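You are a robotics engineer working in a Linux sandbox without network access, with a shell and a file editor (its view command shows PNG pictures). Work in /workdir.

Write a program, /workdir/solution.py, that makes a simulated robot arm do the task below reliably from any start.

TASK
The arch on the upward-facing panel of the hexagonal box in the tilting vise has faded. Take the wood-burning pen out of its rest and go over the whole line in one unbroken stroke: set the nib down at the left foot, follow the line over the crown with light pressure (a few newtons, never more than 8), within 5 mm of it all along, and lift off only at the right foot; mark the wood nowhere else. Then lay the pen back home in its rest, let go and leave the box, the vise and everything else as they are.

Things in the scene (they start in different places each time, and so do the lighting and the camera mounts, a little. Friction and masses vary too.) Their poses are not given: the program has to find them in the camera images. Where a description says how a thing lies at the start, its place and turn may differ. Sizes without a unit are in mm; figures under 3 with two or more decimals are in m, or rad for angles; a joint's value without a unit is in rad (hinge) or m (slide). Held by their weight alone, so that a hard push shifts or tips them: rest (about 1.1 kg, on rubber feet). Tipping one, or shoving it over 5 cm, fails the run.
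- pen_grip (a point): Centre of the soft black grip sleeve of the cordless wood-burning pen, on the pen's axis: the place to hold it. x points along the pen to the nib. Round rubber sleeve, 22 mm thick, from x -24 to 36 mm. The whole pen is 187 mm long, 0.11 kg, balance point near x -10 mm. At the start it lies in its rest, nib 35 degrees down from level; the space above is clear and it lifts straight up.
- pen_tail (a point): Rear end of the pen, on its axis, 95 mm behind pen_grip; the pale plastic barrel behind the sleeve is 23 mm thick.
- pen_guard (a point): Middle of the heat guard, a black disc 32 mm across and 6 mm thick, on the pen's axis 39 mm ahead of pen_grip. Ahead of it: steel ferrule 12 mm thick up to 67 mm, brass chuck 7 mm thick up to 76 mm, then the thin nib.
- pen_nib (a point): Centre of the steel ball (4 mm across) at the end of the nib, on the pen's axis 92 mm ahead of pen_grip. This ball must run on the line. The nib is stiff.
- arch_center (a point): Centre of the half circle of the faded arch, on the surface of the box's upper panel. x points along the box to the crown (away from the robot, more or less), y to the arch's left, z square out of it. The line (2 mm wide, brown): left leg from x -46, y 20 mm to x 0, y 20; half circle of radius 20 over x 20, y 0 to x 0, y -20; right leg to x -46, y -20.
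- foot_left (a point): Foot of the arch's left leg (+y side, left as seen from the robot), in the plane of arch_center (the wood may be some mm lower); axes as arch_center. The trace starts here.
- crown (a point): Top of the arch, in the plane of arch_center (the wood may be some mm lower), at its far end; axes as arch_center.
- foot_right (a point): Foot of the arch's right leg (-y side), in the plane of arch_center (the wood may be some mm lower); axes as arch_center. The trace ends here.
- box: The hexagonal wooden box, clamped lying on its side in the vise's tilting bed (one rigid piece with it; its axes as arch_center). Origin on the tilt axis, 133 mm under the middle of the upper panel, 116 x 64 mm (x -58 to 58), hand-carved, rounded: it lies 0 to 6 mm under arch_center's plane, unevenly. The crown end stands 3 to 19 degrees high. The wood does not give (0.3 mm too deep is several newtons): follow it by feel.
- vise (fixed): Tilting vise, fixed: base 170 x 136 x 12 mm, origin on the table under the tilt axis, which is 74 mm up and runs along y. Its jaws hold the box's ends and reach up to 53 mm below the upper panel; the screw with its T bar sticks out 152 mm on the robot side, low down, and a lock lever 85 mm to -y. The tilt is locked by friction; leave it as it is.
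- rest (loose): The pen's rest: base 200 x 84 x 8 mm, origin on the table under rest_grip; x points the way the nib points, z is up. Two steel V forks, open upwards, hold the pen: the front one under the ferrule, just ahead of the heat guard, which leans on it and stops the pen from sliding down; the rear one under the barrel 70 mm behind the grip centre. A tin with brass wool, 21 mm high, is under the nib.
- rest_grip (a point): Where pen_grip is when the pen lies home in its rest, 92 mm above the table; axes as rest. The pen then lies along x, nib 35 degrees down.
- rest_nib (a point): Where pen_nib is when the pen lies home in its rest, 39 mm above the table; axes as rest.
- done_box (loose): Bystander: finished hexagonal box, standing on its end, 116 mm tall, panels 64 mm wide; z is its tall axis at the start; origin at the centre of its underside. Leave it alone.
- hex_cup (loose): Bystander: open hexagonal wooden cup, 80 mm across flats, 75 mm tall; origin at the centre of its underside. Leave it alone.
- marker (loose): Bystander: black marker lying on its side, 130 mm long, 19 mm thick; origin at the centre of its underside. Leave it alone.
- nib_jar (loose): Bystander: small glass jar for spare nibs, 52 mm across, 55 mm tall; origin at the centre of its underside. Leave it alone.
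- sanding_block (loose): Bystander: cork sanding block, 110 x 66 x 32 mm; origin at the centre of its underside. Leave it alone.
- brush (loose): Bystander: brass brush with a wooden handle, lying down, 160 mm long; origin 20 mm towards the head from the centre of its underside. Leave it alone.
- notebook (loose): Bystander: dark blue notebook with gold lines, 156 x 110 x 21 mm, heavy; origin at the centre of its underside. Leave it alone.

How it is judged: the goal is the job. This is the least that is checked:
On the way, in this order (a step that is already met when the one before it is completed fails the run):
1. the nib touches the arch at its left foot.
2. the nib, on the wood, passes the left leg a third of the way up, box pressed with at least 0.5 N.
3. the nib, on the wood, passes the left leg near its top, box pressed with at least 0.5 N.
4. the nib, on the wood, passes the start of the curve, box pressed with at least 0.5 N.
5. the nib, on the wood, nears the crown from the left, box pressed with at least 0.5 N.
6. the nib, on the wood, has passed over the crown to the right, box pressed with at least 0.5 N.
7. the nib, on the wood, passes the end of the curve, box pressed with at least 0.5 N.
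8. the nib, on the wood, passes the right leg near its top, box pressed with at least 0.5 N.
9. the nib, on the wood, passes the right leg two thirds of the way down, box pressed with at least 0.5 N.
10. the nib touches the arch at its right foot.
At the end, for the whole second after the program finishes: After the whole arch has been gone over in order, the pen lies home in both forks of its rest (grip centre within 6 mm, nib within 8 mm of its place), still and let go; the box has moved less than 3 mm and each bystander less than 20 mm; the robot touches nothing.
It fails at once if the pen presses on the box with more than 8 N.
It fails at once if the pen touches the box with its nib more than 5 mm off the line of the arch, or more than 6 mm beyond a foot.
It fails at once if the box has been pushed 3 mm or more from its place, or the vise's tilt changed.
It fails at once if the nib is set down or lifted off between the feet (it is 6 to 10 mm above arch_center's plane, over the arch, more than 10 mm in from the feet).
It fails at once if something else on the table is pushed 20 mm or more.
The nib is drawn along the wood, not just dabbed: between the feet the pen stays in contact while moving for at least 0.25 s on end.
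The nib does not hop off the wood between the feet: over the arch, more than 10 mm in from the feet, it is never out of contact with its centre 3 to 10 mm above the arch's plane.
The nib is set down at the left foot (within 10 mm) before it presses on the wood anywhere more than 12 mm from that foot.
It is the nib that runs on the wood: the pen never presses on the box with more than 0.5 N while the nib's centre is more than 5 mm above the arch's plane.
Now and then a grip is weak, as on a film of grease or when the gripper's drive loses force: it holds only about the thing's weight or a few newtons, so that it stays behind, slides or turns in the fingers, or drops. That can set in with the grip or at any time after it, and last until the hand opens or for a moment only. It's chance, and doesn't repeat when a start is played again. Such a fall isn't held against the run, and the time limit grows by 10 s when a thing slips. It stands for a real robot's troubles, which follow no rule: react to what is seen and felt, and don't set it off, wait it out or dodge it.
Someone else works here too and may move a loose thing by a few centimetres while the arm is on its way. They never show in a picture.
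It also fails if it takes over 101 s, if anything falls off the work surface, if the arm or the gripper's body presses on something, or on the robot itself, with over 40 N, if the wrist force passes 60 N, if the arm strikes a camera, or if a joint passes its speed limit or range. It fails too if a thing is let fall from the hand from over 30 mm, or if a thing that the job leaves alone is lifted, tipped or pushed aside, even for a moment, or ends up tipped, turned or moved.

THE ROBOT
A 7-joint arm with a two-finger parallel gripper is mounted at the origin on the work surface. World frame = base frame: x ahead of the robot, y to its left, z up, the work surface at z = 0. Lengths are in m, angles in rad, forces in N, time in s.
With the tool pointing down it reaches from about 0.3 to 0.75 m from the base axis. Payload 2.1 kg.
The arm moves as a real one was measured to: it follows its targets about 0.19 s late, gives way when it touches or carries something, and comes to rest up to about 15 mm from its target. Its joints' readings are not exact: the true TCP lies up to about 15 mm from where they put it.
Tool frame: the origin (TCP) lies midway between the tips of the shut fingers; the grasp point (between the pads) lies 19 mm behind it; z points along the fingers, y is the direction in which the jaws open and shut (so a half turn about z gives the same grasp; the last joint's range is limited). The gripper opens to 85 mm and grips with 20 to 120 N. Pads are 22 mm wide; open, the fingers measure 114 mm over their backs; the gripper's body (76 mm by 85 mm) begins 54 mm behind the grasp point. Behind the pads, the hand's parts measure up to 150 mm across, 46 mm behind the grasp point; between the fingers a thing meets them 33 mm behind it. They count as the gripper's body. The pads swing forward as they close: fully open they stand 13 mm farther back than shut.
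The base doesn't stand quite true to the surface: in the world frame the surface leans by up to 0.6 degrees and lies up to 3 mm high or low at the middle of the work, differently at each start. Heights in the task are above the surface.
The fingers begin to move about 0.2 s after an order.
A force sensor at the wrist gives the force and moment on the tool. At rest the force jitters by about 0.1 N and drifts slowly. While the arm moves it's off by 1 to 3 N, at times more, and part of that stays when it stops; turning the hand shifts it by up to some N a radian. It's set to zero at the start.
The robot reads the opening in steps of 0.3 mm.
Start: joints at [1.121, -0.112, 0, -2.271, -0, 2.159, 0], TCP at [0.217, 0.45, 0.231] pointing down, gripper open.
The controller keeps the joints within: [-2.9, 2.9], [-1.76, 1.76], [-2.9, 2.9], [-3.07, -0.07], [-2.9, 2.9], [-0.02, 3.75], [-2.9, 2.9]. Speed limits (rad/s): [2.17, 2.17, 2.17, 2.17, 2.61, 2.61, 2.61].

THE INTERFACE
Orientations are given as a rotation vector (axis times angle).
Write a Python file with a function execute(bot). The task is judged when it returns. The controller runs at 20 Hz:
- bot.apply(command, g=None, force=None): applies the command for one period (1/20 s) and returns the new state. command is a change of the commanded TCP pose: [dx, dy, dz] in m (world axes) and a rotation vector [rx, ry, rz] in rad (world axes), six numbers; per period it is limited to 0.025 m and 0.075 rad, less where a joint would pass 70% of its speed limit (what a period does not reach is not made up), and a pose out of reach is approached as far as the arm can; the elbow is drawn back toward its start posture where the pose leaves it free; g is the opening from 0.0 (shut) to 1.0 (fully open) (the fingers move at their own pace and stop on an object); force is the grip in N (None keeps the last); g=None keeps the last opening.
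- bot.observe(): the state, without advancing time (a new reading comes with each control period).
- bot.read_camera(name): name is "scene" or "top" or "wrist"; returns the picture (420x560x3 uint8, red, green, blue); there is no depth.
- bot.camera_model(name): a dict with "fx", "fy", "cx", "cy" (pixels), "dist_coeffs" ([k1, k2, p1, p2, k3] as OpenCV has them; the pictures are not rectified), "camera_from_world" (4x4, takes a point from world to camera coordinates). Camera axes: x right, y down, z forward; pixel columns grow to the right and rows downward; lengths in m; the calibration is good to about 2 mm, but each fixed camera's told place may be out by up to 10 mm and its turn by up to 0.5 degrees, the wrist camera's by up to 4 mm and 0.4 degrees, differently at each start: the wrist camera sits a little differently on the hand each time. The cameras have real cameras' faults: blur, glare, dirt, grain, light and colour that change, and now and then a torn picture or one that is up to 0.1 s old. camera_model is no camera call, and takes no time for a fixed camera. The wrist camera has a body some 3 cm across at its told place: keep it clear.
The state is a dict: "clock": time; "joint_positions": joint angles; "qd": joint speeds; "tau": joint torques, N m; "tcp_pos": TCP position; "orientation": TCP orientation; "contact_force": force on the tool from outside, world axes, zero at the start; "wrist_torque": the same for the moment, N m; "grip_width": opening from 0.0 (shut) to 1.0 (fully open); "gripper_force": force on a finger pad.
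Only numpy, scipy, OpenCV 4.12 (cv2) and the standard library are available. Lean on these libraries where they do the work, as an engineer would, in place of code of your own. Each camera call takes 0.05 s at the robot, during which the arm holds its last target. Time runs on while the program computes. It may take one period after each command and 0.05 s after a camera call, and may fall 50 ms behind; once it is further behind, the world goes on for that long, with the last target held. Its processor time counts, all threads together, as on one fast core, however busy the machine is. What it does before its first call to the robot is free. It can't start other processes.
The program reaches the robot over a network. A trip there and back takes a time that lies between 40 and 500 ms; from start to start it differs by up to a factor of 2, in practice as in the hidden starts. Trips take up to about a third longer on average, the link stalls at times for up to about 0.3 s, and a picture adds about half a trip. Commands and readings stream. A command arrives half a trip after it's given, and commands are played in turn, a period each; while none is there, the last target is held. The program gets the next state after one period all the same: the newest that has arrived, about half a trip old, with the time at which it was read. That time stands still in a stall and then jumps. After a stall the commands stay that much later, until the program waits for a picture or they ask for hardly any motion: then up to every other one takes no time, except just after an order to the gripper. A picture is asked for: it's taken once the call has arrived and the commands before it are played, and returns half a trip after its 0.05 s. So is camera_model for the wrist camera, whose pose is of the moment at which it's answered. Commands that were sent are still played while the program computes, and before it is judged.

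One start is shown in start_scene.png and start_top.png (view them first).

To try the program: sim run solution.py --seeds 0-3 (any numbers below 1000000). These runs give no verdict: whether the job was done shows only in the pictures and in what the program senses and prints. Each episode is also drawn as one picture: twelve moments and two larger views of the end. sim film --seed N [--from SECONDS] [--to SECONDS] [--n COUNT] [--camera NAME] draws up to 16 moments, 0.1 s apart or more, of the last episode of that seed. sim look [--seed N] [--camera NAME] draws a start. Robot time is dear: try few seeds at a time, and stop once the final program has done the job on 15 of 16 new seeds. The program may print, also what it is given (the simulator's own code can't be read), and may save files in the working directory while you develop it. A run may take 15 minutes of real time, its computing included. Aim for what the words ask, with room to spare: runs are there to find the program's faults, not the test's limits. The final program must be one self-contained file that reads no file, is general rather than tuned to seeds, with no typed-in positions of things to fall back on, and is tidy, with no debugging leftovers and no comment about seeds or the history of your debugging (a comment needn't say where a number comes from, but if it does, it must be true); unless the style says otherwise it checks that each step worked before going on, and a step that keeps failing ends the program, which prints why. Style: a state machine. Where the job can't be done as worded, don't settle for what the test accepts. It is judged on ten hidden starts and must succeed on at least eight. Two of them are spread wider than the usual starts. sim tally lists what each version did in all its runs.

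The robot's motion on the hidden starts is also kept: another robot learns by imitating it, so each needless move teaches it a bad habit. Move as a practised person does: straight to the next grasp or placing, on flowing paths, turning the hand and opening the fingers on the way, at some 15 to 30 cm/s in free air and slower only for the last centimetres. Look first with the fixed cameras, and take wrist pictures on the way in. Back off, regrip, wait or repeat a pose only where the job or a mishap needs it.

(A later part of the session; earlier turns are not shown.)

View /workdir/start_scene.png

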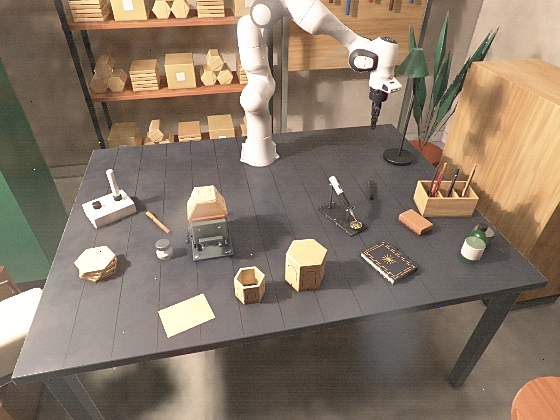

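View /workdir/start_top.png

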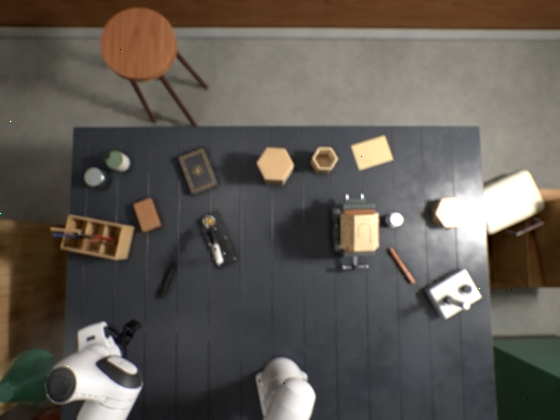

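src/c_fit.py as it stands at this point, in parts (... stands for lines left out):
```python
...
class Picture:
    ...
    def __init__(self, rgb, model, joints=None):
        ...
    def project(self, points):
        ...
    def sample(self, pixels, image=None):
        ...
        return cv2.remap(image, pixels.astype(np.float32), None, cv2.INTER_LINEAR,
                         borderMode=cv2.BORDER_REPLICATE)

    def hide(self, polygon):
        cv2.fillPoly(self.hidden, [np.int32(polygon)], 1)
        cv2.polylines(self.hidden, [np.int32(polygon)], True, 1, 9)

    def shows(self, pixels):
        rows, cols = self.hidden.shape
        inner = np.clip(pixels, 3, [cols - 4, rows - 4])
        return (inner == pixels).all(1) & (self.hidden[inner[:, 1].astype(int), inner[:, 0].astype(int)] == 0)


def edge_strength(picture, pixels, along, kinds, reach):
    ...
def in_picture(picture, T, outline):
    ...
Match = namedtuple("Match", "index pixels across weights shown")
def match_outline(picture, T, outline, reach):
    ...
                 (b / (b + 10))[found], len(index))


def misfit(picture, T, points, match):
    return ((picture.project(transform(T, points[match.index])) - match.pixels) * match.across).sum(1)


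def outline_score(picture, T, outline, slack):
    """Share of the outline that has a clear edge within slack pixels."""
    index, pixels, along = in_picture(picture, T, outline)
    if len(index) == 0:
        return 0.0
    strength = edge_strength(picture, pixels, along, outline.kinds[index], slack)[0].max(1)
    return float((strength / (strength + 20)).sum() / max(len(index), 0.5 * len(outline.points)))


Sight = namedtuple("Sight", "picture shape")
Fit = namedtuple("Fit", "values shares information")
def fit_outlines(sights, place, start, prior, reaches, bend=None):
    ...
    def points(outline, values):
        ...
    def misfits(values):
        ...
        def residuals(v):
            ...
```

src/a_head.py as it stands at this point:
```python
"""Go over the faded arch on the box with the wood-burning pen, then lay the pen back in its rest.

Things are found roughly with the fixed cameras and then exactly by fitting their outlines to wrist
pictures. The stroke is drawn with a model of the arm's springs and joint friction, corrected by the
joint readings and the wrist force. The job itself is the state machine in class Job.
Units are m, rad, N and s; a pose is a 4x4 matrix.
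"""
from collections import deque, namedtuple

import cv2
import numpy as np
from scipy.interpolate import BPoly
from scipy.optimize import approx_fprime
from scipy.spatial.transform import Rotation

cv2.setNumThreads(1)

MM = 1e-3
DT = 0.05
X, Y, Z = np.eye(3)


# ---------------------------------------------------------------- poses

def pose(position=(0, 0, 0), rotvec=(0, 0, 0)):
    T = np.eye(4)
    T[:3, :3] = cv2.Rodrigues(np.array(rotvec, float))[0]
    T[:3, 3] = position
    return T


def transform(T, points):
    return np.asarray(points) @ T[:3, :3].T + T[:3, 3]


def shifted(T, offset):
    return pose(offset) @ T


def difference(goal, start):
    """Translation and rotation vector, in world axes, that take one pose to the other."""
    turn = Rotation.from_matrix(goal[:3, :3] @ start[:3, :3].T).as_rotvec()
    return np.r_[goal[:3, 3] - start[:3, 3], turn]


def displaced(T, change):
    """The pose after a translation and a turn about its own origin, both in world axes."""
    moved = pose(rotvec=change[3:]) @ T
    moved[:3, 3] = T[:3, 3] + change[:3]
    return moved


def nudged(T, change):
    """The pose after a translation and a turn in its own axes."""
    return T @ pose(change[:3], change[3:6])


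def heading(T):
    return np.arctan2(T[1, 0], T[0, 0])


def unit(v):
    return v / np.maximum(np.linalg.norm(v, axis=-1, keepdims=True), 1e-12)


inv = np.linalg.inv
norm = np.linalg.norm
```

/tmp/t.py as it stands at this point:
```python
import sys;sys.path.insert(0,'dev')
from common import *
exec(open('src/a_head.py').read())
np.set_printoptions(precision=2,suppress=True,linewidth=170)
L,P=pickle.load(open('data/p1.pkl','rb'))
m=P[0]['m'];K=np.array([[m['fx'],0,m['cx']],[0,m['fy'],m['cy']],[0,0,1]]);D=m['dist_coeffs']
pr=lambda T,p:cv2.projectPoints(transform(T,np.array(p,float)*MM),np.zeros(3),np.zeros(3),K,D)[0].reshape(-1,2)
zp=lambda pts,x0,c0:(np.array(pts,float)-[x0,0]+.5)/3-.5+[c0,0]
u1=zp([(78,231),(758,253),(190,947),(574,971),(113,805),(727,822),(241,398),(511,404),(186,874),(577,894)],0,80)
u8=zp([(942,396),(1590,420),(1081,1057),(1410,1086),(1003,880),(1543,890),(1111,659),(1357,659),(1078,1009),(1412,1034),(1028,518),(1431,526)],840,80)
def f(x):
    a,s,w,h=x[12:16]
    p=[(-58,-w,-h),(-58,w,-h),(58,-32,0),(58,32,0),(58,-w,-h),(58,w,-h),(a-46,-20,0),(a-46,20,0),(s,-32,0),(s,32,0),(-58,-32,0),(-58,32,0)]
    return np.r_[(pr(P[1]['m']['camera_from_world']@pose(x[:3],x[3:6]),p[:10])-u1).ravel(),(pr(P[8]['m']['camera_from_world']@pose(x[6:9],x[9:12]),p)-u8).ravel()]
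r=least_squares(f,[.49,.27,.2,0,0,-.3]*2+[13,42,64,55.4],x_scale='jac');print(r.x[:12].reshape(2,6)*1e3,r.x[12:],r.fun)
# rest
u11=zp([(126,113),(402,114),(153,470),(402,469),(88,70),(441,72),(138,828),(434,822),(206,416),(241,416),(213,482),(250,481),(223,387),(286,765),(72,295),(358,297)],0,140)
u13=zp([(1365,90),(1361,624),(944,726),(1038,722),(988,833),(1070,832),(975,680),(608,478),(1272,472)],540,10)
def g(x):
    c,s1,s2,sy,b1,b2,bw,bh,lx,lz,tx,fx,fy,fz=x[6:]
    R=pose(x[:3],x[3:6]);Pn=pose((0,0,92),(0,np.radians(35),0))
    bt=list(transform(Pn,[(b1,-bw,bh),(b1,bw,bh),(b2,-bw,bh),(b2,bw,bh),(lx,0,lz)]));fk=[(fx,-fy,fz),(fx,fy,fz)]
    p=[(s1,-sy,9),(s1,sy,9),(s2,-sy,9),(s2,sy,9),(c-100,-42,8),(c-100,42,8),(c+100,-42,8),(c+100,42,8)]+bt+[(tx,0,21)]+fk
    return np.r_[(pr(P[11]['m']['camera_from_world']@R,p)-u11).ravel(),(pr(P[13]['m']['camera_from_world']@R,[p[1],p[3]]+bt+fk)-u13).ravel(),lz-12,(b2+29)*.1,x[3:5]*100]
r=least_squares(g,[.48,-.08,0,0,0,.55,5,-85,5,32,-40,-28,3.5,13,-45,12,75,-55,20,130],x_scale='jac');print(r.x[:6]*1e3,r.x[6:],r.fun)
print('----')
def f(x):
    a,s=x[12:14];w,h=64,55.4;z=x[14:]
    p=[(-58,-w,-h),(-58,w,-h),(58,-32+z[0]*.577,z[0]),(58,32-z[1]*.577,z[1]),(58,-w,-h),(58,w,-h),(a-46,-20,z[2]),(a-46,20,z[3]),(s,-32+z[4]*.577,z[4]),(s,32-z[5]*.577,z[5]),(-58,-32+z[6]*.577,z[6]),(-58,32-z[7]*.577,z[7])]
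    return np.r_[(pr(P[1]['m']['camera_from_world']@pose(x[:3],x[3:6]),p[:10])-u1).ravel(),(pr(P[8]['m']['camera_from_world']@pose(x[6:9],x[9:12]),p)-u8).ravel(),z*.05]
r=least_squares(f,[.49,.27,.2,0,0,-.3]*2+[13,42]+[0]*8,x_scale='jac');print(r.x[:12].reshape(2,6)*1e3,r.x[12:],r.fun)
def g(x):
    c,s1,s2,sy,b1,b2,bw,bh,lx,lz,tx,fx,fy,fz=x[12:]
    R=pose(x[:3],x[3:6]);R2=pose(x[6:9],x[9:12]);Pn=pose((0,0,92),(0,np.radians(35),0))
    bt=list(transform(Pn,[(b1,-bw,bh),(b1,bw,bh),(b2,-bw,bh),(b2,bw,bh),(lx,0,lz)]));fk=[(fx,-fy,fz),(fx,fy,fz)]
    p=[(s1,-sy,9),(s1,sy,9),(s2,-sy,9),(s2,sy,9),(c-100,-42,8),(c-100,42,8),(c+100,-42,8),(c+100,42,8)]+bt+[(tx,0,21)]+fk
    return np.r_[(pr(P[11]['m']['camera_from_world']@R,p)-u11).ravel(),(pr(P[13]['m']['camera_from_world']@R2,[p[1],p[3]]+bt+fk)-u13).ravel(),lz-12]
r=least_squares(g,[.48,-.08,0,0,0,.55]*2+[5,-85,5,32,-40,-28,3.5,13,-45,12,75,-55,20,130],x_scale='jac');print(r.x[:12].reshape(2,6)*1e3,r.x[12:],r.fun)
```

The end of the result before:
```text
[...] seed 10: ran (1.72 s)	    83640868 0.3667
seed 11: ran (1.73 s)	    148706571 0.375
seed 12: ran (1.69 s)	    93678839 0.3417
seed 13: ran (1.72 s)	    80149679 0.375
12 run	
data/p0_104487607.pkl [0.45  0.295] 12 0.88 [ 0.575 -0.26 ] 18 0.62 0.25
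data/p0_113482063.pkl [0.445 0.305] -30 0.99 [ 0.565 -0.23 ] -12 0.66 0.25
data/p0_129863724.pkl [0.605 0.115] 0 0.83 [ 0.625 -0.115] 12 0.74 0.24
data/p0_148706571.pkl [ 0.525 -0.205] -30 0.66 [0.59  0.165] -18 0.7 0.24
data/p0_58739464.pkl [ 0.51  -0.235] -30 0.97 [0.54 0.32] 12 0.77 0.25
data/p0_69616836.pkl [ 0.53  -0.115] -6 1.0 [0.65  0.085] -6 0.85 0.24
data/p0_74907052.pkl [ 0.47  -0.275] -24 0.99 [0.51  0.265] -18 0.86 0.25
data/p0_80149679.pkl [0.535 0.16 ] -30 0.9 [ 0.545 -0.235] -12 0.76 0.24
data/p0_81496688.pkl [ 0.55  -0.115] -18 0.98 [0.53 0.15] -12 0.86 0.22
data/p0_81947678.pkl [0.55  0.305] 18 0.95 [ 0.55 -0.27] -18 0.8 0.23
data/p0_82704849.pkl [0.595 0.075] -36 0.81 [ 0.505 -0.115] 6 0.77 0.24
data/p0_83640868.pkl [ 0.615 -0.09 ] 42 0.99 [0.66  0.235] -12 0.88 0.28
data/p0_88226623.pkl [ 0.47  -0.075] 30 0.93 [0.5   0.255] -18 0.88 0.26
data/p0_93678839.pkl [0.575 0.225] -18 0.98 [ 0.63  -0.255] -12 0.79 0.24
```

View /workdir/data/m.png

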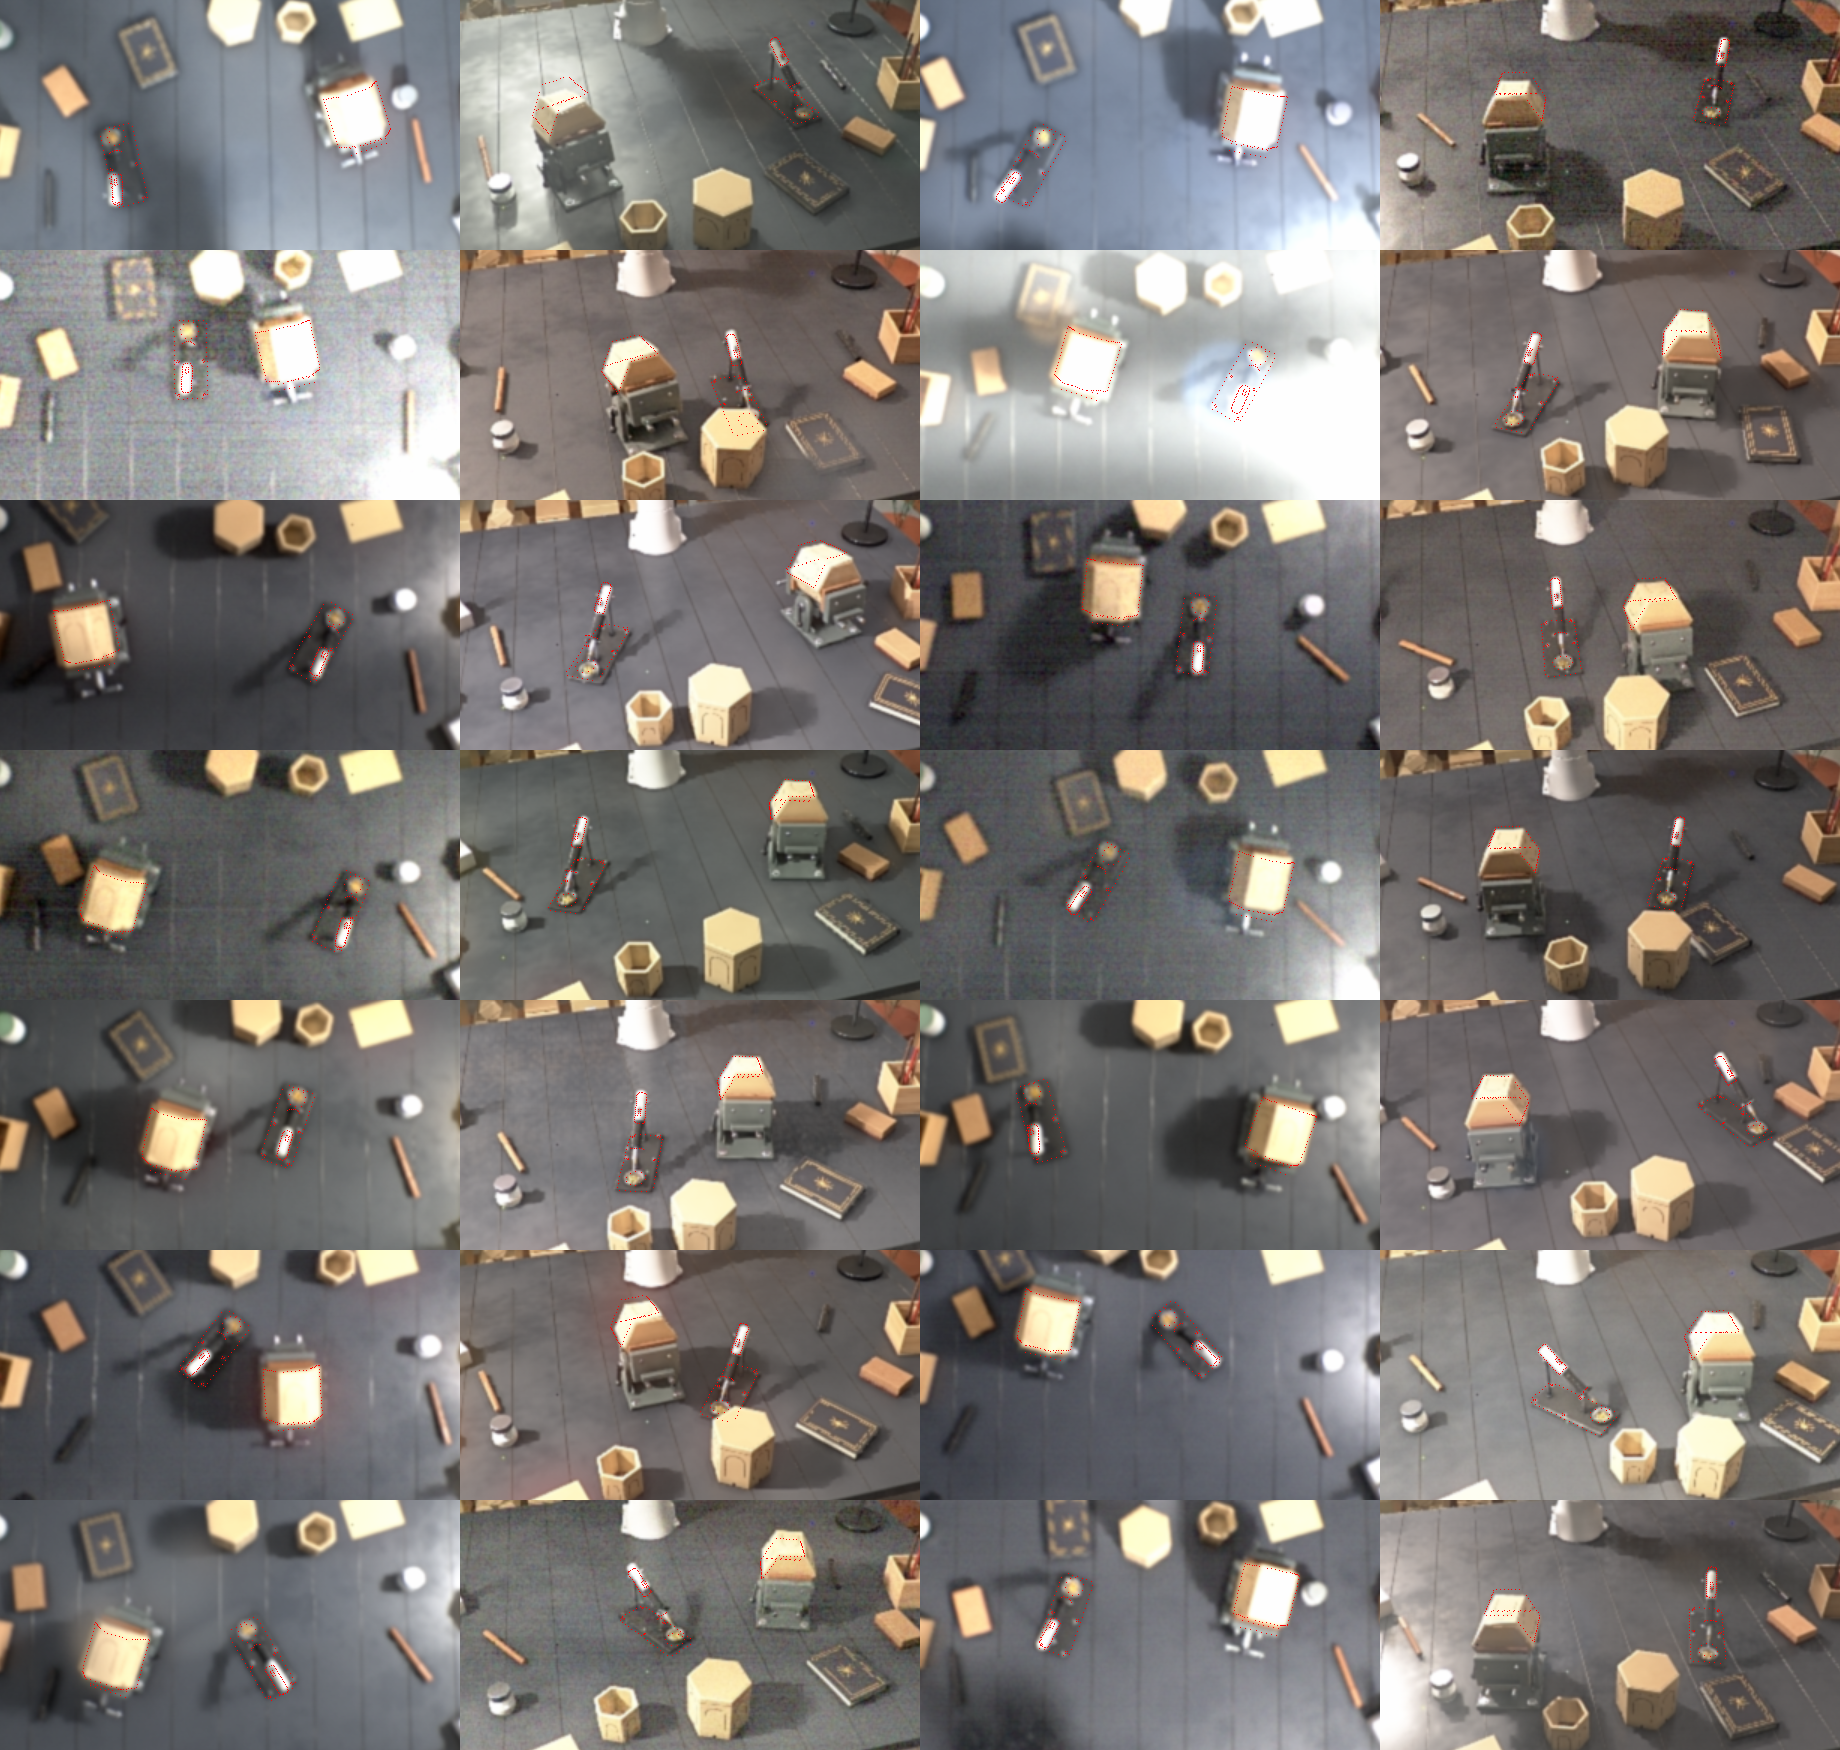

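```bash
cd /workdir; cp src/c_fit.py dev/c_fit_old.py; python3 - <<'E'
p='/workdir/src/c_fit.py';s=open(p).read()
s=s[:s.index('def outline_score')]+'''Fit = namedtuple("Fit", "pose change covariance share")


def fit_outline(picture, shape, expected, covariance, reaches, start=None, carving=None):
    """Lay a shape's outline on the picture's edges, weighing them against what is expected.

    The unknowns are a nudge of the expected pose (in camera axes) and, with a carving, a change of that.
    The share in the result tells how much of the shown outline ends up on an edge.
    """
    def shaped(change):
        if carving is None:
            return outline
        lift = outline.carved * wood_height(outline.points, carving + change[6:])
        return outline._replace(points=outline.points + np.outer(lift, Z))

    def misfits(change):
        return misfit(picture, nudged(expected, change), shaped(change).points, match)

    prior = information = inv(covariance)
    change = np.zeros(len(prior))
    if start is not None:
        change[:6] = nudge_between(expected, start)
    outline = shape(inv(nudged(expected, change))[:3, 3])
    for reach in reaches:
        match = match_outline(picture, nudged(expected, change), shaped(change), reach)
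        if len(match.index) < 10:
            return Fit(expected, change, covariance, 0.0)
        r, J = misfits(change), approx_fprime(change, misfits, 1e-6)
        step = np.zeros(len(prior))
        for scale in np.geomspace(reach, 0.5 + 0.12 * reach, 6):
            weighted = J.T * (0.5 * match.weights / (1 + ((r + J @ step) / scale) ** 2) ** 1.5)
            information = weighted @ J + prior
            step = -np.linalg.solve(information, weighted @ r + prior @ change)
        change = change + step
    share = (abs(misfits(change)) < 1.3).sum() / max(match.shown, 30)
    return Fit(nudged(expected, change), change, inv(information), share)


def edge_maps(picture, directions=12):
    """Half-size maps, by kind of edge and direction across it, of how clear an edge lies near each pixel."""
    grey = cv2.pyrDown(picture.rgb.mean(2))
    size, angle = cv2.cartToPolar(cv2.Sobel(grey, -1, 1, 0), cv2.Sobel(grey, -1, 0, 1))
    clear = size ** 2 / (size ** 2 + (3 * np.median(size) + 15) ** 2)
    hidden = picture.hidden[::2, ::2] > 0
    clear[hidden] = 0
    rising = []
    for k in range(directions):
        along = np.maximum(np.cos(angle - np.float32(2 * np.pi * k / directions)), 0) ** 8
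        rising.append(cv2.blur(cv2.dilate(clear * along, np.ones((3, 3), np.uint8)), (3, 3)))
    rising = np.array(rising)
    rising[:, hidden] = rising[:, [0, -1]] = rising[:, :, [0, -1]] = 0.2  # unseen: neither for nor against
    falling = np.roll(rising, directions // 2, axis=0)
    return np.array([np.maximum(rising, falling), rising, falling, np.minimum(rising, falling)])


def search_outline(picture, shape, expected, shifts, turns, count=3):
    """The few best distinct poses among all these shifts and turns of the expected one."""
    maps = edge_maps(picture)
    _, directions, rows, cols = maps.shape
    found = []
    for turn in turns:
        T = expected @ pose(rotvec=turn)
        outline = shape(inv(T)[:3, 3])
        outline = subset(outline, slice(None, None, 1 + len(outline.points) // 130))
        points = transform(T, outline.points)
        along = picture.project(points + 1e-4 * outline.tangents @ T[:3, :3].T) - picture.project(points)
        way = np.round(np.arctan2(along[:, 0], -along[:, 1]) * directions / (2 * np.pi)).astype(int) % directions
        pixels = (picture.project(points + (shifts @ expected[:3, :3].T)[:, None]) / 2 + 0.5).astype(int)
        scores = maps[outline.kinds, way, pixels[..., 1].clip(0, rows - 1), pixels[..., 0].clip(0, cols - 1)].mean(1)
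        found.append((scores.max(), expected @ pose(shifts[scores.argmax()], turn)))
    return [T for _, T in sorted(found, key=lambda f: -f[0])[:count]]


def lattice(*axes):
    """All triples of values; each axis is given as (half range, step)."""
    values = [step * np.arange(-round(half / step), round(half / step) + 1) for half, step in axes]
    return np.stack(np.meshgrid(*values), -1).reshape(-1, 3)


def spread(millimetres, degrees):
    """Covariance of a pose with these standard deviations along and about its axes."""
    return np.diag(np.r_[np.array(millimetres) * MM, np.radians(degrees)] ** 2)


'''
open(p,'w').write(s)
p='/workdir/src/a_head.py';s=open(p).read()
s=s.replace('def heading','def nudge_between(start, goal):\n    return difference(inv(start) @ goal, np.eye(4))\n\n\ndef heading')
s=s.replace('inv = np.linalg.inv\nnorm = np.linalg.norm\n\n\n','').replace('from scipy.interpolate import BPoly\n','from numpy.linalg import inv, norm\nfrom scipy.interpolate import BPoly\nfrom scipy.linalg import block_diag\n')
open(p,'w').write(s)
E
cat > src/e_arm.py <<'E'
# ---------------------------------------------------------------- the arm

LINKS = [pose(a * X, twist * np.pi / 2 * X) @ pose(d * Z) for a, d, twist in (
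    (0, 0.333, 0), (0, 0, -1), (0, 0.316, 1), (0.0825, 0, 1), (-0.0825, 0.384, -1), (0, 0, 1), (0.088, 0.2804, 1))]
FLANGE = -0.1734 * Z
# The controller pulls the arm to its target with springs on the joints and on the flange.
JOINT_SPRINGS = np.diag([40, 30, 50, 25, 35, 25, 10.0])
FLANGE_SPRINGS = np.diag([400, 400, 400, 15, 15, 15.0])
JOINT_FRICTION = np.array([0.72, 1.1, 0.55, 0.8, 0.7, 0.8, 0.35])
ELBOW_PULL = 0.037
FULL_OPENING = 85 * MM


def joint_frames(joints):
    """Poses of the seven joints' axes; the last is the tool's."""
    return np.array(list(accumulate((link @ pose(rotvec=q * Z) for link, q in zip(LINKS, joints)), np.matmul)))


def tool_pose(joints):
    return joint_frames(joints)[-1]


def jacobian(frames, point=(0, 0, 0)):
    """How a point given in tool axes moves, and the tool turns, with each joint."""
    axes = frames[:, :3, 2]
    return np.vstack([np.cross(axes, transform(frames[-1], point) - frames[:, :3, 3]).T, axes.T])


def joint_step(joints, J, change):
    """The joints after a small change, with the elbow drawn back as the controller draws it."""
    solve = np.linalg.pinv(J)
    return joints + solve @ change - ELBOW_PULL * joints[2] * (np.eye(7) - solve @ J)[:, 2]


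def timed(lengths, limits, acceleration=0.6):
    """Distance along a path at each period, from rest to rest within the speed limits along it."""
    squares = np.r_[0, limits[1:-1] ** 2, 0]
    speeds = np.sqrt((squares + 2 * acceleration * abs(lengths - lengths[:, None])).min(1))
    times = np.r_[0, np.cumsum(2 * np.diff(lengths) / (speeds[1:] + speeds[:-1]))]
    return np.interp(np.arange(DT, times[-1] + DT, DT), times, lengths)


class Arm:
    """Moves the arm along planned joint readings, leading the target by what friction and load hold back."""

    def __init__(self, bot, survey):
        self.bot, self.survey = bot, survey
        self.state = bot.observe()
        self.plan = self.joints
        self.target = tool_pose(self.plan)
        self.sliding = np.zeros(7)  # which way each joint is driven against its friction
        self.trim = np.zeros(6)     # correction of the target for what the model misses
        self.trim_due = np.zeros(6)
        self.moved = False
        self.load = 0.0
        self.trip = 0.15
        self.forces = deque([np.zeros(3)], maxlen=8)

    @property
    def joints(self):
        return np.array(self.state["joint_positions"], float)

    @property
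    def opening(self):
        return self.state["grip_width"] * FULL_OPENING

    def hand(self):
        return tool_pose(self.joints + self.survey.offsets)

    def speed(self):
        return norm(jacobian(joint_frames(self.joints))[:3] @ self.state["qd"])

    def force(self, samples):
        return np.mean(list(self.forces)[-samples:], axis=0)

    def apply(self, change, opening=None, grip=None):
        self.state = self.bot.apply(change, None if opening is None else opening / FULL_OPENING, grip)
        self.forces.append(np.array(self.state["contact_force"], float))

    def hold(self, seconds=DT, until=None, opening=None, grip=None):
        for _ in range(max(round(seconds / DT), 1)):
            self.apply(np.zeros(6), opening, grip)
            opening = grip = None
            if until and until():
                return

    def follow(self, plan, push=(0, 0, 0), still_wrist=False, opening=None):
        """One period towards these joint readings, pushing with a force at the nib."""
        self.sliding = np.clip(self.sliding + np.clip((plan - self.plan) / 3e-4, -0.4, 0.4), -1, 1)
        if still_wrist:
            self.sliding[4:] *= 0.85
        self.trim += 0.2 * self.trim_due
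        self.trim_due *= 0.8
        self.plan, self.moved = plan, True
        frames = joint_frames(plan)
        J, at_flange = jacobian(frames), jacobian(frames, FLANGE)
        torque = (JOINT_FRICTION * self.sliding + self.load * J[2]
                  + jacobian(frames, self.survey.nib_in_hand())[:3].T @ push)
        lead = J @ np.linalg.solve(JOINT_SPRINGS + at_flange.T @ FLANGE_SPRINGS @ at_flange, torque)
        change = difference(displaced(frames[-1], lead + self.trim), self.target)
        change /= max(1, norm(change[:3]) / 0.023, norm(change[3:]) / 0.07)
        self.target = displaced(self.target, change)
        self.apply(change, opening)

    def move(self, goal, via=(), speed=0.28, slow_start=(0, 1), slow_end=(0, 1), turn=(0, 1), opening=None, stop=None):
        """Go to a hand pose on a curve drawn towards the via points. Returns False if stop() cut it short.

        slow_start and slow_end are (length, speed); turn is the part of the curve on which the hand turns.
        """
        offsets = self.survey.offsets
        start = tool_pose(self.plan + offsets)
        u = np.linspace(0, 1, 200)
        turned = np.clip((u - turn[0]) / (turn[1] - turn[0]), 0, 1)
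        path = np.c_[BPoly(np.array([start[:3, 3], *via, goal[:3, 3]])[:, None], [0, 1])(u) - start[:3, 3],
                     np.outer(turned ** 2 * (3 - 2 * turned), difference(goal, start)[3:])]
        lengths = np.r_[0, np.cumsum(norm(np.diff(path, axis=0) * np.repeat([1, 0.22], 3), axis=1) + 1e-7)]
        limits = np.full(len(u), speed)
        limits[lengths < slow_start[0]] = slow_start[1]
        limits[lengths > lengths[-1] - slow_end[0]] = slow_end[1]
        before = self.force(4)
        for length in timed(lengths, limits):
            wanted = displaced(start, np.array([np.interp(length, lengths, column) for column in path.T]))
            frames = joint_frames(self.plan + offsets)
            self.follow(joint_step(self.plan, jacobian(frames), difference(wanted, frames[-1])), opening=opening)
            opening = None
            if norm(self.force(2) - before) > 14:
                raise Mishap("the hand ran into something")
            if stop and stop():
                return False
        return True

    def settle(self, speed=0.012):
        """Wait for the arm to catch up with its target."""
        if self.moved:
            self.hold(0.1)
            self.hold(1.5, until=lambda: self.speed() < speed)

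    def note_error(self):
        """At a stop: have the next move make up for how far the arm stands from its plan."""
        if self.moved:
            self.trim_due = difference(tool_pose(self.plan), tool_pose(self.joints))
        self.moved = False

    def wrist_picture(self):
        rgb = self.bot.read_camera("wrist")
        self.state = self.bot.observe()
        picture = Picture(rgb, self.survey.lens, self.joints)
        self.survey.hide_fingers(picture, self.opening)
        return picture

    def table_views(self):
        """Pictures from both fixed cameras; the time they take tells how long a trip to the robot is."""
        began = self.bot.observe()["clock"]
        pictures = [(self.bot.read_camera(name), self.bot.camera_model(name)) for name in ("top", "scene")]
        self.state = self.bot.observe()
        self.trip = np.clip(((self.state["clock"] - began) / 2 - DT) / 1.5, 0.04, 0.6)
        return [TableView(Picture(*picture)) for picture in pictures]


E
cat > src/f_survey.py <<'E'
# ---------------------------------------------------------------- what the wrist camera has learnt

COARSE_TO_FINE = (14, 9, 6, 4, 2, 2)
FINE = (4, 2, 2)
GOOD_SHARE = 0.55
# The hand points straight down and holds the sleeve near the pen's balance point.
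HAND_ON_PEN = pose(-5 * MM * X, -PEN_SLOPE * Y) @ pose(-17 * MM * Z, np.pi * X)


class Survey:
    """A Kalman filter over the joints' reading errors, the wrist camera's mount, the rest and the box.

    The pen in the hand is kept in the camera's axes, so that a wrong mount shifts pen and box alike.
    """
    OFFSETS, MOUNT, CARVING = slice(0, 7), slice(7, 13), slice(25, 31)
    THINGS = {"rest": slice(13, 19), "box": slice(19, 25)}

    def __init__(self, lens, joints):
        self.lens = lens
        self.told_mount = inv(np.array(lens["camera_from_world"]) @ tool_pose(joints))
        self.values = np.r_[np.zeros(25), CARVING_MEAN]
        self.covariance = block_diag(np.diag(np.array([6, 8, 8, 10, 20, 20, 15]) ** 2 * 1e-6),
                                     spread([2.5] * 3, [0.3] * 3), np.eye(12), np.diag(CARVING_SPREAD ** 2))
        self.places, self.seen = {}, set()
        self.expect_pen(inv(HAND_ON_PEN))

    @property
    def offsets(self):
        return self.values[self.OFFSETS]

    @property
    def carving(self):
        return self.values[self.CARVING]

    def mount(self):
        return nudged(self.told_mount, self.values[self.MOUNT])

    def pose_of(self, thing):
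        return nudged(self.places[thing], self.values[self.THINGS[thing]])

    def pen_in_hand(self):
        return self.mount() @ self.pen

    def nib_in_hand(self):
        return transform(self.pen_in_hand(), NIB)

    def expect_pen(self, in_hand):
        self.pen = inv(self.mount()) @ in_hand

    def place(self, thing, T):
        """Start afresh with a thing standing on the table about where T puts it."""
        level = pose((*T[:2, 3], 0), heading(T) * Z)
        self.places[thing] = level
        if thing == "box":
            tilted = box_on_vise(np.arcsin(T[2, 0]))
            self.places[thing] = level @ pose(-tilted[0, 3] * X) @ tilted
        own = np.kron(np.eye(2), self.places[thing][:3, :3].T @ level[:3, :3])
        part = self.THINGS[thing]
        self.values[part] = self.covariance[part] = self.covariance[:, part] = 0
        self.covariance[part, part] = own @ spread([30, 30, 4], [0.5, 6 if thing == "box" else 0.5, 8]) @ own.T
        self.seen.discard(thing)

    def hide_fingers(self, picture, opening):
        for side in (-1, 1):
            for half_width, thickness, depths in ((12, 15, (-55, 1)), (19, 45, (-75, -42))):
                block = np.array([(x, side * (opening / MM / 2 + y), z)
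                                  for x in (-half_width, half_width) for y in (0, thickness) for z in depths])
                picture.hide(transform(inv(self.mount()), block * MM))

    def expected(self, thing, picture):
        """A thing's pose in the camera, with the derivative and covariance of that pose and the carving."""
        def in_camera(v):
            camera = tool_pose(picture.joints + v[self.OFFSETS]) @ nudged(self.told_mount, v[self.MOUNT])
            return inv(camera) @ nudged(self.places[thing], v[self.THINGS[thing]])

        T = in_camera(self.values)
        H = approx_fprime(self.values, lambda v: np.r_[nudge_between(T, in_camera(v)), v[self.CARVING]], 1e-6)
        return T, H, H @ self.covariance @ H.T + block_diag(spread([0.4] * 3, [0.15] * 3), np.zeros((6, 6)))

    def track(self, thing, shape, picture, start=None):
        """Learn from a picture that shows the thing about where it is expected; False if it does not."""
        T, H, S = self.expected(thing, picture)
        fit = fit_outline(picture, shape, T, S, COARSE_TO_FINE[1:] if start is None else FINE, start, self.carving)
        if fit.share < GOOD_SHARE:
            return False
        gain = self.covariance @ H.T @ inv(S)
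        self.values = self.values + gain @ fit.change
        self.covariance = self.covariance - gain @ (S - fit.covariance) @ gain.T
        self.seen.add(thing)
        return True

    def find(self, thing, shape, picture):
        """Learn from a picture of a thing that may stand some centimetres from where it is expected."""
        if thing in self.seen and self.track(thing, shape, picture):
            return True
        T = self.expected(thing, picture)[0]
        if thing == "box":
            shifts, turns = lattice((40, 5), (40, 5), (0, 1)), lattice((0, 1), (6, 6), (10, 5))
        else:
            shifts, turns = lattice((64, 4), (64, 4), (0, 1)), lattice((0, 1), (0, 1), (20, 4))
        loose = block_diag(spread([10] * 3, [2, 4, 4]), self.covariance[self.CARVING, self.CARVING])
        best = best_fit(fit_outline(picture, shape, guess, loose, COARSE_TO_FINE, carving=self.carving)
                        for guess in search_outline(picture, shape, T, shifts * MM, np.radians(turns)))
        if best.share < GOOD_SHARE:
            return False
        self.place(thing, self.pose_of(thing) @ inv(T) @ best.pose)
        return self.track(thing, shape, picture, best.pose)

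    def find_held_pen(self, picture):
        """Measure how the pen lies between the fingers, and mask it out of the picture."""
        play = spread([4, 2, 4], [8, 4, 1.5])
        fit = fit_outline(picture, pen_shape, self.pen, play, (24,) + COARSE_TO_FINE)
        if fit.share < 0.7:
            guesses = search_outline(picture, pen_shape, self.pen, lattice((28, 4), (1.5, 1.5), (12, 1)) * MM,
                                     np.radians(lattice((0, 1), (40, 2.5), (0, 1))))
            fit = best_fit([fit] + [fit_outline(picture, pen_shape, T, play, COARSE_TO_FINE) for T in guesses])
        fit = fit_outline(picture, pen_shape, fit.pose, play, FINE)
        if fit.share < GOOD_SHARE:
            return False
        self.pen = fit.pose
        picture.hide(transform(self.pen, np.vstack([BARREL, GUARD]) * MM))
        return True


E
cat > src/g_job.py <<'E'
# ---------------------------------------------------------------- drawing

PRESSURE = 3.2
WOOD_FRICTION = 0.3


class Stroke:
    """Steers the nib over the panel, in the box's axes, with heights taken from the carved surface.

    The wrist's joints stand still, so that their friction plays no part.
    """

    def __init__(self, arm, survey):
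        self.arm, self.survey = arm, survey
        self.box = survey.pose_of("box")
        self.lag = arm.trip + 0.22
        self.aim = self.nib(arm.plan)
        self.aims = deque([self.aim], maxlen=round(self.lag / DT))
        self.zero = np.array(arm.state["contact_force"], float)
        self.push = 0.0
        self.drag = np.zeros(3)

    def nib(self, joints=None):
        joints = self.arm.joints if joints is None else joints
        point = transform(inv(self.box) @ tool_pose(joints + self.survey.offsets), self.survey.nib_in_hand())
        return point - self.surface(point)

    def surface(self, point):
        return (wood_height(point, self.survey.carving) + NIB_RADIUS) * Z

    def pressure(self, samples):
        return (self.arm.force(samples) - self.zero) @ self.box[:3, 2]

    def step(self, aim):
        arm, axes = self.arm, self.box[:3, :3]
        self.drag += 0.4 * (WOOD_FRICTION * unit((aim - self.aim) * (1, 1, 0)) - self.drag)
        self.aim = aim
        self.aims.append(aim)
        arm.trim[:3] += axes @ ((self.aims[0] - self.nib()) * (1, 1, 0)) * 0.55 * DT / self.lag
        frames, nib = joint_frames(arm.plan + self.survey.offsets), self.survey.nib_in_hand()
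        change = transform(self.box, aim + self.surface(aim)) - transform(frames[-1], nib)
        J = jacobian(frames, nib)[:3] * (np.arange(7) < 4)
        arm.follow(joint_step(arm.plan, J, change), axes @ (PRESSURE * self.drag - self.push * Z), still_wrist=True)

    def touch_down(self, foot):
        """Lower the nib on to the foot until it is felt; False if the wood is not where it should be."""
        speed = min(0.009, 0.0028 / self.lag)
        readings = []
        while self.aim[2] > -9 * MM:
            sideways = np.clip(foot - self.aim[:2], -0.5 * MM, 0.5 * MM)
            self.step(self.aim + np.r_[sideways, -speed * DT])
            if len(readings) < 8 or self.nib()[2] > 4 * MM:
                readings.append(self.arm.force(1))
                self.zero = np.median(readings[-20:], axis=0)
            if len(readings) >= 8 and self.pressure(2) > 1.1:
                break
        else:
            return False
        start, wood = self.aim, np.r_[foot, self.nib()[2]]
        for part in np.linspace(0.2, 1, 5):
            self.push = part * PRESSURE
            self.step(start + part * (wood - start))
        return True

    def draw(self, corners):
        """Draw the nib along a polyline with steady pressure."""
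        lengths = np.r_[0, np.cumsum(norm(np.diff(corners, axis=0), axis=1))]
        done = speed = 0.0
        while done < lengths[-1]:
            bending = lengths[1] - 3 * MM < done < lengths[-2]
            speed = min(speed + 0.02 * DT, (0.8 if bending else 1) * min(0.012, 0.0045 / self.lag),
                        0.003 + 1.5 * (lengths[-1] - done))
            done += speed * DT
            self.press_at([np.interp(done, lengths, column) for column in corners.T])
        for _ in range(4):
            self.press_at(corners[-1])

    def press_at(self, point):
        self.push += np.clip(PRESSURE - self.pressure(1), -3, 3) * 0.35 * DT / self.lag
        self.step(np.r_[point, self.aim[2]])

    def lift_off(self):
        for speed in np.linspace(0.01, 0.04, 8):
            self.push *= 0.6
            self.step(self.aim + speed * DT * Z)


# ---------------------------------------------------------------- the job

GRIP = 110
OPEN = 56 * MM
PEN_WEIGHT = 1.1
CLEAR_HEIGHT = 0.31  # of the hand, for the pen to pass over the box
ARCH = arch_corners(61) * MM


class Job:
    """The state machine. Each state checks its own result and returns the next state."""
    TRIES = 4

    def __init__(self, bot):
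        self.survey = Survey(bot.camera_model("wrist"), bot.observe()["joint_positions"])
        self.arm = Arm(bot, self.survey)
        self.drawn = False

    def run(self):
        state, visits = self.look_around, Counter()
        while state:
            name = state.__name__.replace("_", " ")
            visits[name] += 1
            if visits[name] > self.TRIES:
                print(f"Stopped: the step '{name}' keeps failing.")
                return
            print(f"{self.arm.state['clock']:5.1f} s  {name}")
            try:
                state = state()
            except Mishap as mishap:
                print(f"Stopped in the step '{name}': {mishap}.")
                return

    def look(self, *checks):
        """Stop and take wrist pictures, a second one only if the first does not pass the checks."""
        self.arm.settle()
        for _ in range(2):
            picture = self.arm.wrist_picture()
            self.arm.note_error()
            if all(check(picture) for check in checks):
                return True
        return False

    def sees_pen_in_rest(self, picture):
        return self.survey.find("rest", laden_rest_shape, picture)

    def sees_rest(self, picture):
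        return self.survey.find("rest", rest_shape, picture)

    def sees_box(self, picture):
        return self.survey.find("box", box_shape, picture)

    def grasp_pose(self):
        return self.survey.pose_of("rest") @ PEN_IN_REST @ HAND_ON_PEN

    def hand_for_nib(self, point):
        """The upright hand pose, in line with the box, that puts the nib at a point in the box's axes."""
        box = self.survey.pose_of("box")
        return pose(transform(box, point), heading(box) * Z) @ pose(rotvec=np.pi * X) @ pose(-self.survey.nib_in_hand())

    def overhead(self, T, height=CLEAR_HEIGHT):
        return np.r_[T[:2, 3], max(T[2, 3], height)]

    def look_around(self):
        views = self.arm.table_views()
        rest, rest_score = find_on_table(views, laden_rest_evidence, np.radians(np.arange(-90, 91, 6)))
        vise, vise_score = find_on_table(views, vise_evidence, np.radians(np.arange(-42, 43, 6)))
        if min(rest_score, vise_score) < 0.45:
            return self.look_around
        self.survey.place("rest", rest)
        self.survey.place("box", vise @ box_on_vise(USUAL_TILT))
        return self.reach_over_pen

    def reach_over_pen(self):
        goal, here = shifted(self.grasp_pose(), 0.17 * Z), self.arm.hand()
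        self.arm.move(goal, [0.8 * self.overhead(here, 0.33) + 0.2 * self.overhead(goal, 0.33), self.overhead(goal, 0.33)],
                      opening=OPEN)
        return self.grasp_pen if self.look(self.sees_pen_in_rest) else self.look_around

    def grasp_pen(self):
        arm, survey = self.arm, self.survey
        arm.move(shifted(self.grasp_pose(), 0.045 * Z))
        if not self.look(self.sees_pen_in_rest):
            return self.reach_over_pen
        goal = self.grasp_pose()
        arm.move(goal, [goal[:3, 3] + 0.04 * Z] * 2, speed=0.1, slow_end=(0.01, 0.05))
        arm.hold(0.15)
        arm.hold(2.5, until=lambda: arm.state["gripper_force"] > 0.8 * GRIP, opening=0, grip=GRIP)
        picture = arm.wrist_picture()
        survey.expect_pen(inv(HAND_ON_PEN))
        if not survey.find_held_pen(picture):
            raise Mishap("no pen")
        survey.track("rest", rest_shape, picture)
        return self.carry_to_box

    def carry_to_box(self):
        arm = self.arm
        goal = self.hand_for_nib(np.array([25, -50, 75]) * MM)
        top = self.overhead(arm.hand(), goal[2, 3])
        arm.load = PEN_WEIGHT
        arm.move(goal, [top - 0.06 * Z, top], slow_start=(0.012, 0.07), turn=(0.15, 1))
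        if not self.look(self.survey.find_held_pen, self.sees_box):
            raise Mishap("no box")
        return self.aim_at_foot

    def aim_at_foot(self):
        goal = self.hand_for_nib(np.r_[ARCH[0], 12 * MM])
        self.arm.move(goal, [goal[:3, 3] + 0.04 * Z], speed=0.2, slow_end=(0.012, 0.04))
        if not self.look(self.survey.find_held_pen, lambda picture: self.survey.track("box", box_shape, picture) or True):
            raise Mishap("no box")
        return self.draw_arch

    def draw_arch(self):
        stroke = Stroke(self.arm, self.survey)
        if not stroke.touch_down(ARCH[0]):
            raise Mishap("no wood")
        stroke.draw(ARCH)
        stroke.lift_off()
        self.drawn = True
        return self.carry_to_rest

    def home_pose(self):
        return self.survey.pose_of("rest") @ PEN_IN_REST @ pose(-1.5 * MM * X) @ inv(self.survey.pen_in_hand())

    def carry_to_rest(self):
        arm = self.arm
        goal = shifted(self.home_pose(), 0.1 * Z - 0.025 * self.survey.pose_of("rest")[:3, 1])
        arm.move(goal, [self.overhead(arm.hand(), 0.33), self.overhead(goal, 0.35), self.overhead(goal)], turn=(0.1, 0.9))
        if not self.look(self.survey.find_held_pen, self.sees_rest):
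            raise Mishap("no rest")
        return self.lay_pen_down

    def lay_pen_down(self):
        arm = self.arm
        goal = shifted(self.home_pose(), -1 * MM * Z)
        arm.move(goal, [goal[:3, 3] + h * Z for h in (0.09, 0.07, 0.05)], speed=0.15, slow_end=(0.015, 0.025))
        arm.load = 0.0
        arm.settle()
        arm.hold(2, until=lambda: arm.opening > OPEN - 15 * MM, opening=OPEN)
        return self.check_pen_home

    def check_pen_home(self):
        self.arm.move(shifted(self.arm.hand(), 0.1 * Z))
        if not self.look(self.sees_pen_in_rest):
            raise Mishap("not home")
        print("Done: the arch is drawn and the pen is home.")


def execute(bot):
    Job(bot).run()
E
python3 - <<'E'
p='/workdir/src/c_fit.py';s=open(p).read()
a=s.index('    def hide(');b=s.index('    def shows(')
s=s[:a]+'''    def hide(self, points):
        """Mark what lies behind the convex body with these corners, in camera axes, as not shown."""
        polygon = cv2.convexHull(np.int32(self.project(points)))
        cv2.fillPoly(self.hidden, [polygon], 1)
        cv2.polylines(self.hidden, [polygon], True, 1, 9)

'''+s[b:]
s=s.replace('def edge_maps','''def best_fit(fits):
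    """The first of these fits that is plainly right, or else the best of them."""
    tried = []
    for fit in fits:
        tried.append(fit)
        if fit.share > 0.8:
            break
    return max(tried, key=lambda fit: fit.share)


def edge_maps''')
open(p,'w').write(s)
p='/workdir/src/a_head.py';s=open(p).read()
s=s.replace('import deque, namedtuple','import Counter, deque, namedtuple\nfrom itertools import accumulate').replace('np.eye(3)\n\n','np.eye(3)\n\n\nclass Mishap(Exception):\n    """Something went wrong that the current step cannot put right."""\n\n')
open(p,'w').write(s)
E
cat > dev/harness.py <<'E'


import pickle as _pk, time as _tm, traceback as _tb
class _Rec:
    def __init__(s,b): s.b=b; s.log=[]; s.pics=[]; s.fits=[]; s.stroke=[]; s.snaps=[]
    def apply(s,c,g=None,force=None):
        st=s.b.apply(c,g,force); a=s.job.arm
        s.log.append(dict(st,c=np.array(c),g=g,plan=a.plan,target=a.target,sl=a.sliding.copy(),trim=a.trim.copy())); return st
    def observe(s): return s.b.observe()
    def camera_model(s,n): return s.b.camera_model(n)
    def read_camera(s,n):
        im=s.b.read_camera(n); s.pics.append(dict(n=n,im=im,s=s.b.observe(),m=s.job.survey.lens if n=='wrist' else s.b.camera_model(n),sv=_pk.dumps(s.job.survey.__dict__))); return im
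def execute(bot):
    global fit_outline
    R=_Rec(bot); f0=fit_outline; s0=Stroke.step
    def f(p,shape,*a,**k):
        r=f0(p,shape,*a,**k); R.fits.append(dict(pic=len(R.pics)-1,shape=shape.__name__,pose=r.pose,share=r.share,change=r.change,hidden=np.packbits(p.hidden),carving=R.job.survey.carving.copy())); return r
    def st(self,aim):
        s0(self,aim); R.stroke.append(dict(t=self.arm.state['clock'],aim=aim,old=self.aims[0],nib=self.nib(),F=(self.arm.force(1)-self.zero)@self.box[:3,:3],push=self.push,i=len(R.log)-1))
    fit_outline=f; Stroke.step=st
    try:
        R.job=Job(R); R.job.run()
    except Exception: _tb.print_exc(); print(_tb.format_exc())
    finally:
        fit_outline=f0; Stroke.step=s0
        name='data/r_%d.pkl'%int(R.pics[0]['im'].sum())
        _pk.dump(dict(log=R.log,pics=R.pics,fits=R.fits,stroke=R.stroke,sv=R.job.survey.__dict__,trip=R.job.arm.trip),open(name,'wb')); print('SAVED',name)
E
cat > dev/go.sh <<'E'
#!/bin/bash
cd /workdir; cat src/*.py > solution.py; cat solution.py $2 dev/harness.py > dev/run.py
sim run dev/run.py --seeds $1 > data/out.txt 2>&1; cat data/out.txt >> data/all.txt
python3 - <<'P'
import re,os
s=None;out=''
for l in open('data/out.txt'):
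    m=re.match(r'seed (\d+):',l)
    if m: s=m[1]
    m=re.search(r'SAVED (\S+)',l)
    if m: os.replace(m[1],'data/s%s.pkl'%s); out+='\n'
    elif re.match(r'\s+[\d.]+ s  ',l): out+=l.strip()+' | '
    elif 'printed' not in l: out+=l.replace('(forces smoothed over 0.04 s; joint_speed as a share of its limit)','')
print(out)
P
E
chmod +x dev/go.sh; cat src/*.py > solution.py
cat > /tmp/t2.py <<'E'
import sys,pickle,time;sys.path.insert(0,'.')
from solution import *
np.set_printoptions(precision=1,suppress=True,linewidth=170)
L,P=pickle.load(open('data/p1.pkl','rb'))
sv=Survey(P[5]['m'],P[5]['s2']['joint_positions'])
sv.place('rest',pose((.47,-.075,0),.52*Z));sv.place('box',pose((.5,.255,0),-.31*Z)@box_on_vise(USUAL_TILT))
import solution as S
f0=S.fit_outline
def f(*a,**k):
    r=f0(*a,**k);print('   fit %.2f'%r.share,r.change*1e3);return r
S.fit_outline=f
for i in (10,12,13,14,15,0,1,8,9,3):
    t=time.process_time();p=Picture(P[i]['im'],P[i]['m'],P[i]['s']['joint_positions']);sv.hide_fingers(p,P[i]['s']['grip_width']*.085)
    if i>=14: print(sv.find_held_pen(p),sv.nib_in_hand()*1e3)
    print(i,sv.find(*(('box',box_shape) if i<10 else ('rest',laden_rest_shape if i<14 else rest_shape)),p),sv.values[:13]*1e3,round(time.process_time()-t,3))
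print(sv.pose_of('box')[:3,3]*1e3,sv.pose_of('rest')[:3,3]*1e3,sv.carving*1e3)
E
OMP_NUM_THREADS=1 python3 /tmp/t2.py
```

```text
   fit 0.97 [  0.6  -1.8   7.1 -34.    8.5  28.3   0.    0.    0.    0.    0.    0. ]
   fit 0.97 [  0.    0.    7.  -33.4   8.4   0.1   0.    0.    0.    0.    0.    0. ]
10 True [-0.2  2.8 -1.4 -5.2 25.6 -5.2 -0.5 -0.1 -0.2  0.6 -0.9  1.6  0.5] 0.306
   fit 0.81 [ 0.7  1.5  0.3 -2.8  0.2  0.3  0.   0.   0.   0.   0.   0. ]
12 True [-0.2  3.3 -0.6 -3.9 31.3 -7.2 -0.4 -0.2 -0.2  0.7 -1.1  2.2  0.7] 0.04
   fit 0.77 [-0.2  0.1  0.5 -2.   1.1 -0.   0.   0.   0.   0.   0.   0. ]
13 True [-0.2  4.6  0.9 -1.5 31.5 -8.5 -1.  -0.2 -0.3  0.9 -1.5  2.7  0.9] 0.04
   fit 0.99 [-12.7   0.3  -0.8  81.    6.6  -7.8]
   fit 1.00 [-0.  -0.  -0.   3.2  0.8 -0.5]
True [68.5  0.1 33.3]
   fit 0.90 [ 0.3  0.6 -0.   0.4  0.2 -2.   0.   0.   0.   0.   0.   0. ]
14 True [-0.2  4.2 -0.3 -1.4 31.6 -8.8 -2.6 -0.2 -0.3  0.9 -1.8  3.2  0.8] 0.055
   fit 0.99 [ 0.1  0.   0.1 -1.3 -5.5 -0.1]
   fit 0.99 [ 0.   0.   0.  -0.1 -0.2  0. ]
True [69.   0.1 32.8]
   fit 1.00 [ 0.2  0.3  0.   0.2  0.  -1.7  0.   0.   0.   0.   0.   0. ]
15 True [-0.2  3.3  0.6 -1.9 31.7 -8.8 -4.7 -0.2 -0.3  1.  -1.6  3.3  0.6] 0.054
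   fit 0.95 [ -0.5   2.7   8.2 -11.9  20.3  53.7  -0.3   0.3   1.3   0.5   0.9   0. ]
   fit 0.96 [ 0.5 -0.   7.8 -3.6  0.   0.  -0.3  0.3  1.3  0.5  0.9  0. ]
0 True [-0.4  5.1  0.6 -3.3 31.8 -6.8 -4.1 -0.2 -0.6  2.  -0.6  4.3  1. ] 0.155
   fit 0.97 [ 0.1 -0.1 -0.6  0.4 -0.8  0.5  0.   0.2 -0.  -0.4  0.4  0.1]
1 True [-0.3  4.1  0.6 -4.6 31.7 -7.1 -4.4 -0.5 -0.7  1.8 -0.9  3.9  1. ] 0.041
   fit 0.86 [-1.4  0.3  0.1  0.1 -3.6  0.   0.3  1.   0.3 -1.3 -0.1 -0. ]
8 True [ 0.   1.7  2.9 -4.4 32.7 -9.1 -3.8 -0.5 -1.4  3.9 -1.   2.7  0.7] 0.042
   fit 0.94 [-0.1  0.3  0.1  1.5 -1.   1.2 -0.   0.  -0.1 -0.   0.2  0. ]
9 True [ 0.2  1.5  2.3 -4.3 32.  -8.4 -3.  -0.5 -1.6  3.9 -0.8  3.5  1.1] 0.04
   fit 0.99 [ 0.2 -0.4 -0.2  0.  -1.   0.2 -0.1  0.1 -0.   0.1  0.  -0. ]
3 True [ 0.2  1.5  2.5 -5.4 31.7 -8.6 -1.6 -0.6 -1.4  3.7 -1.3  3.6  1.3] 0.039
[481.3 258.3 210.4] [472.9 -80.1  -0.9] [-2.1  1.6  1.5 -3.1  1.4 -0.4]
```

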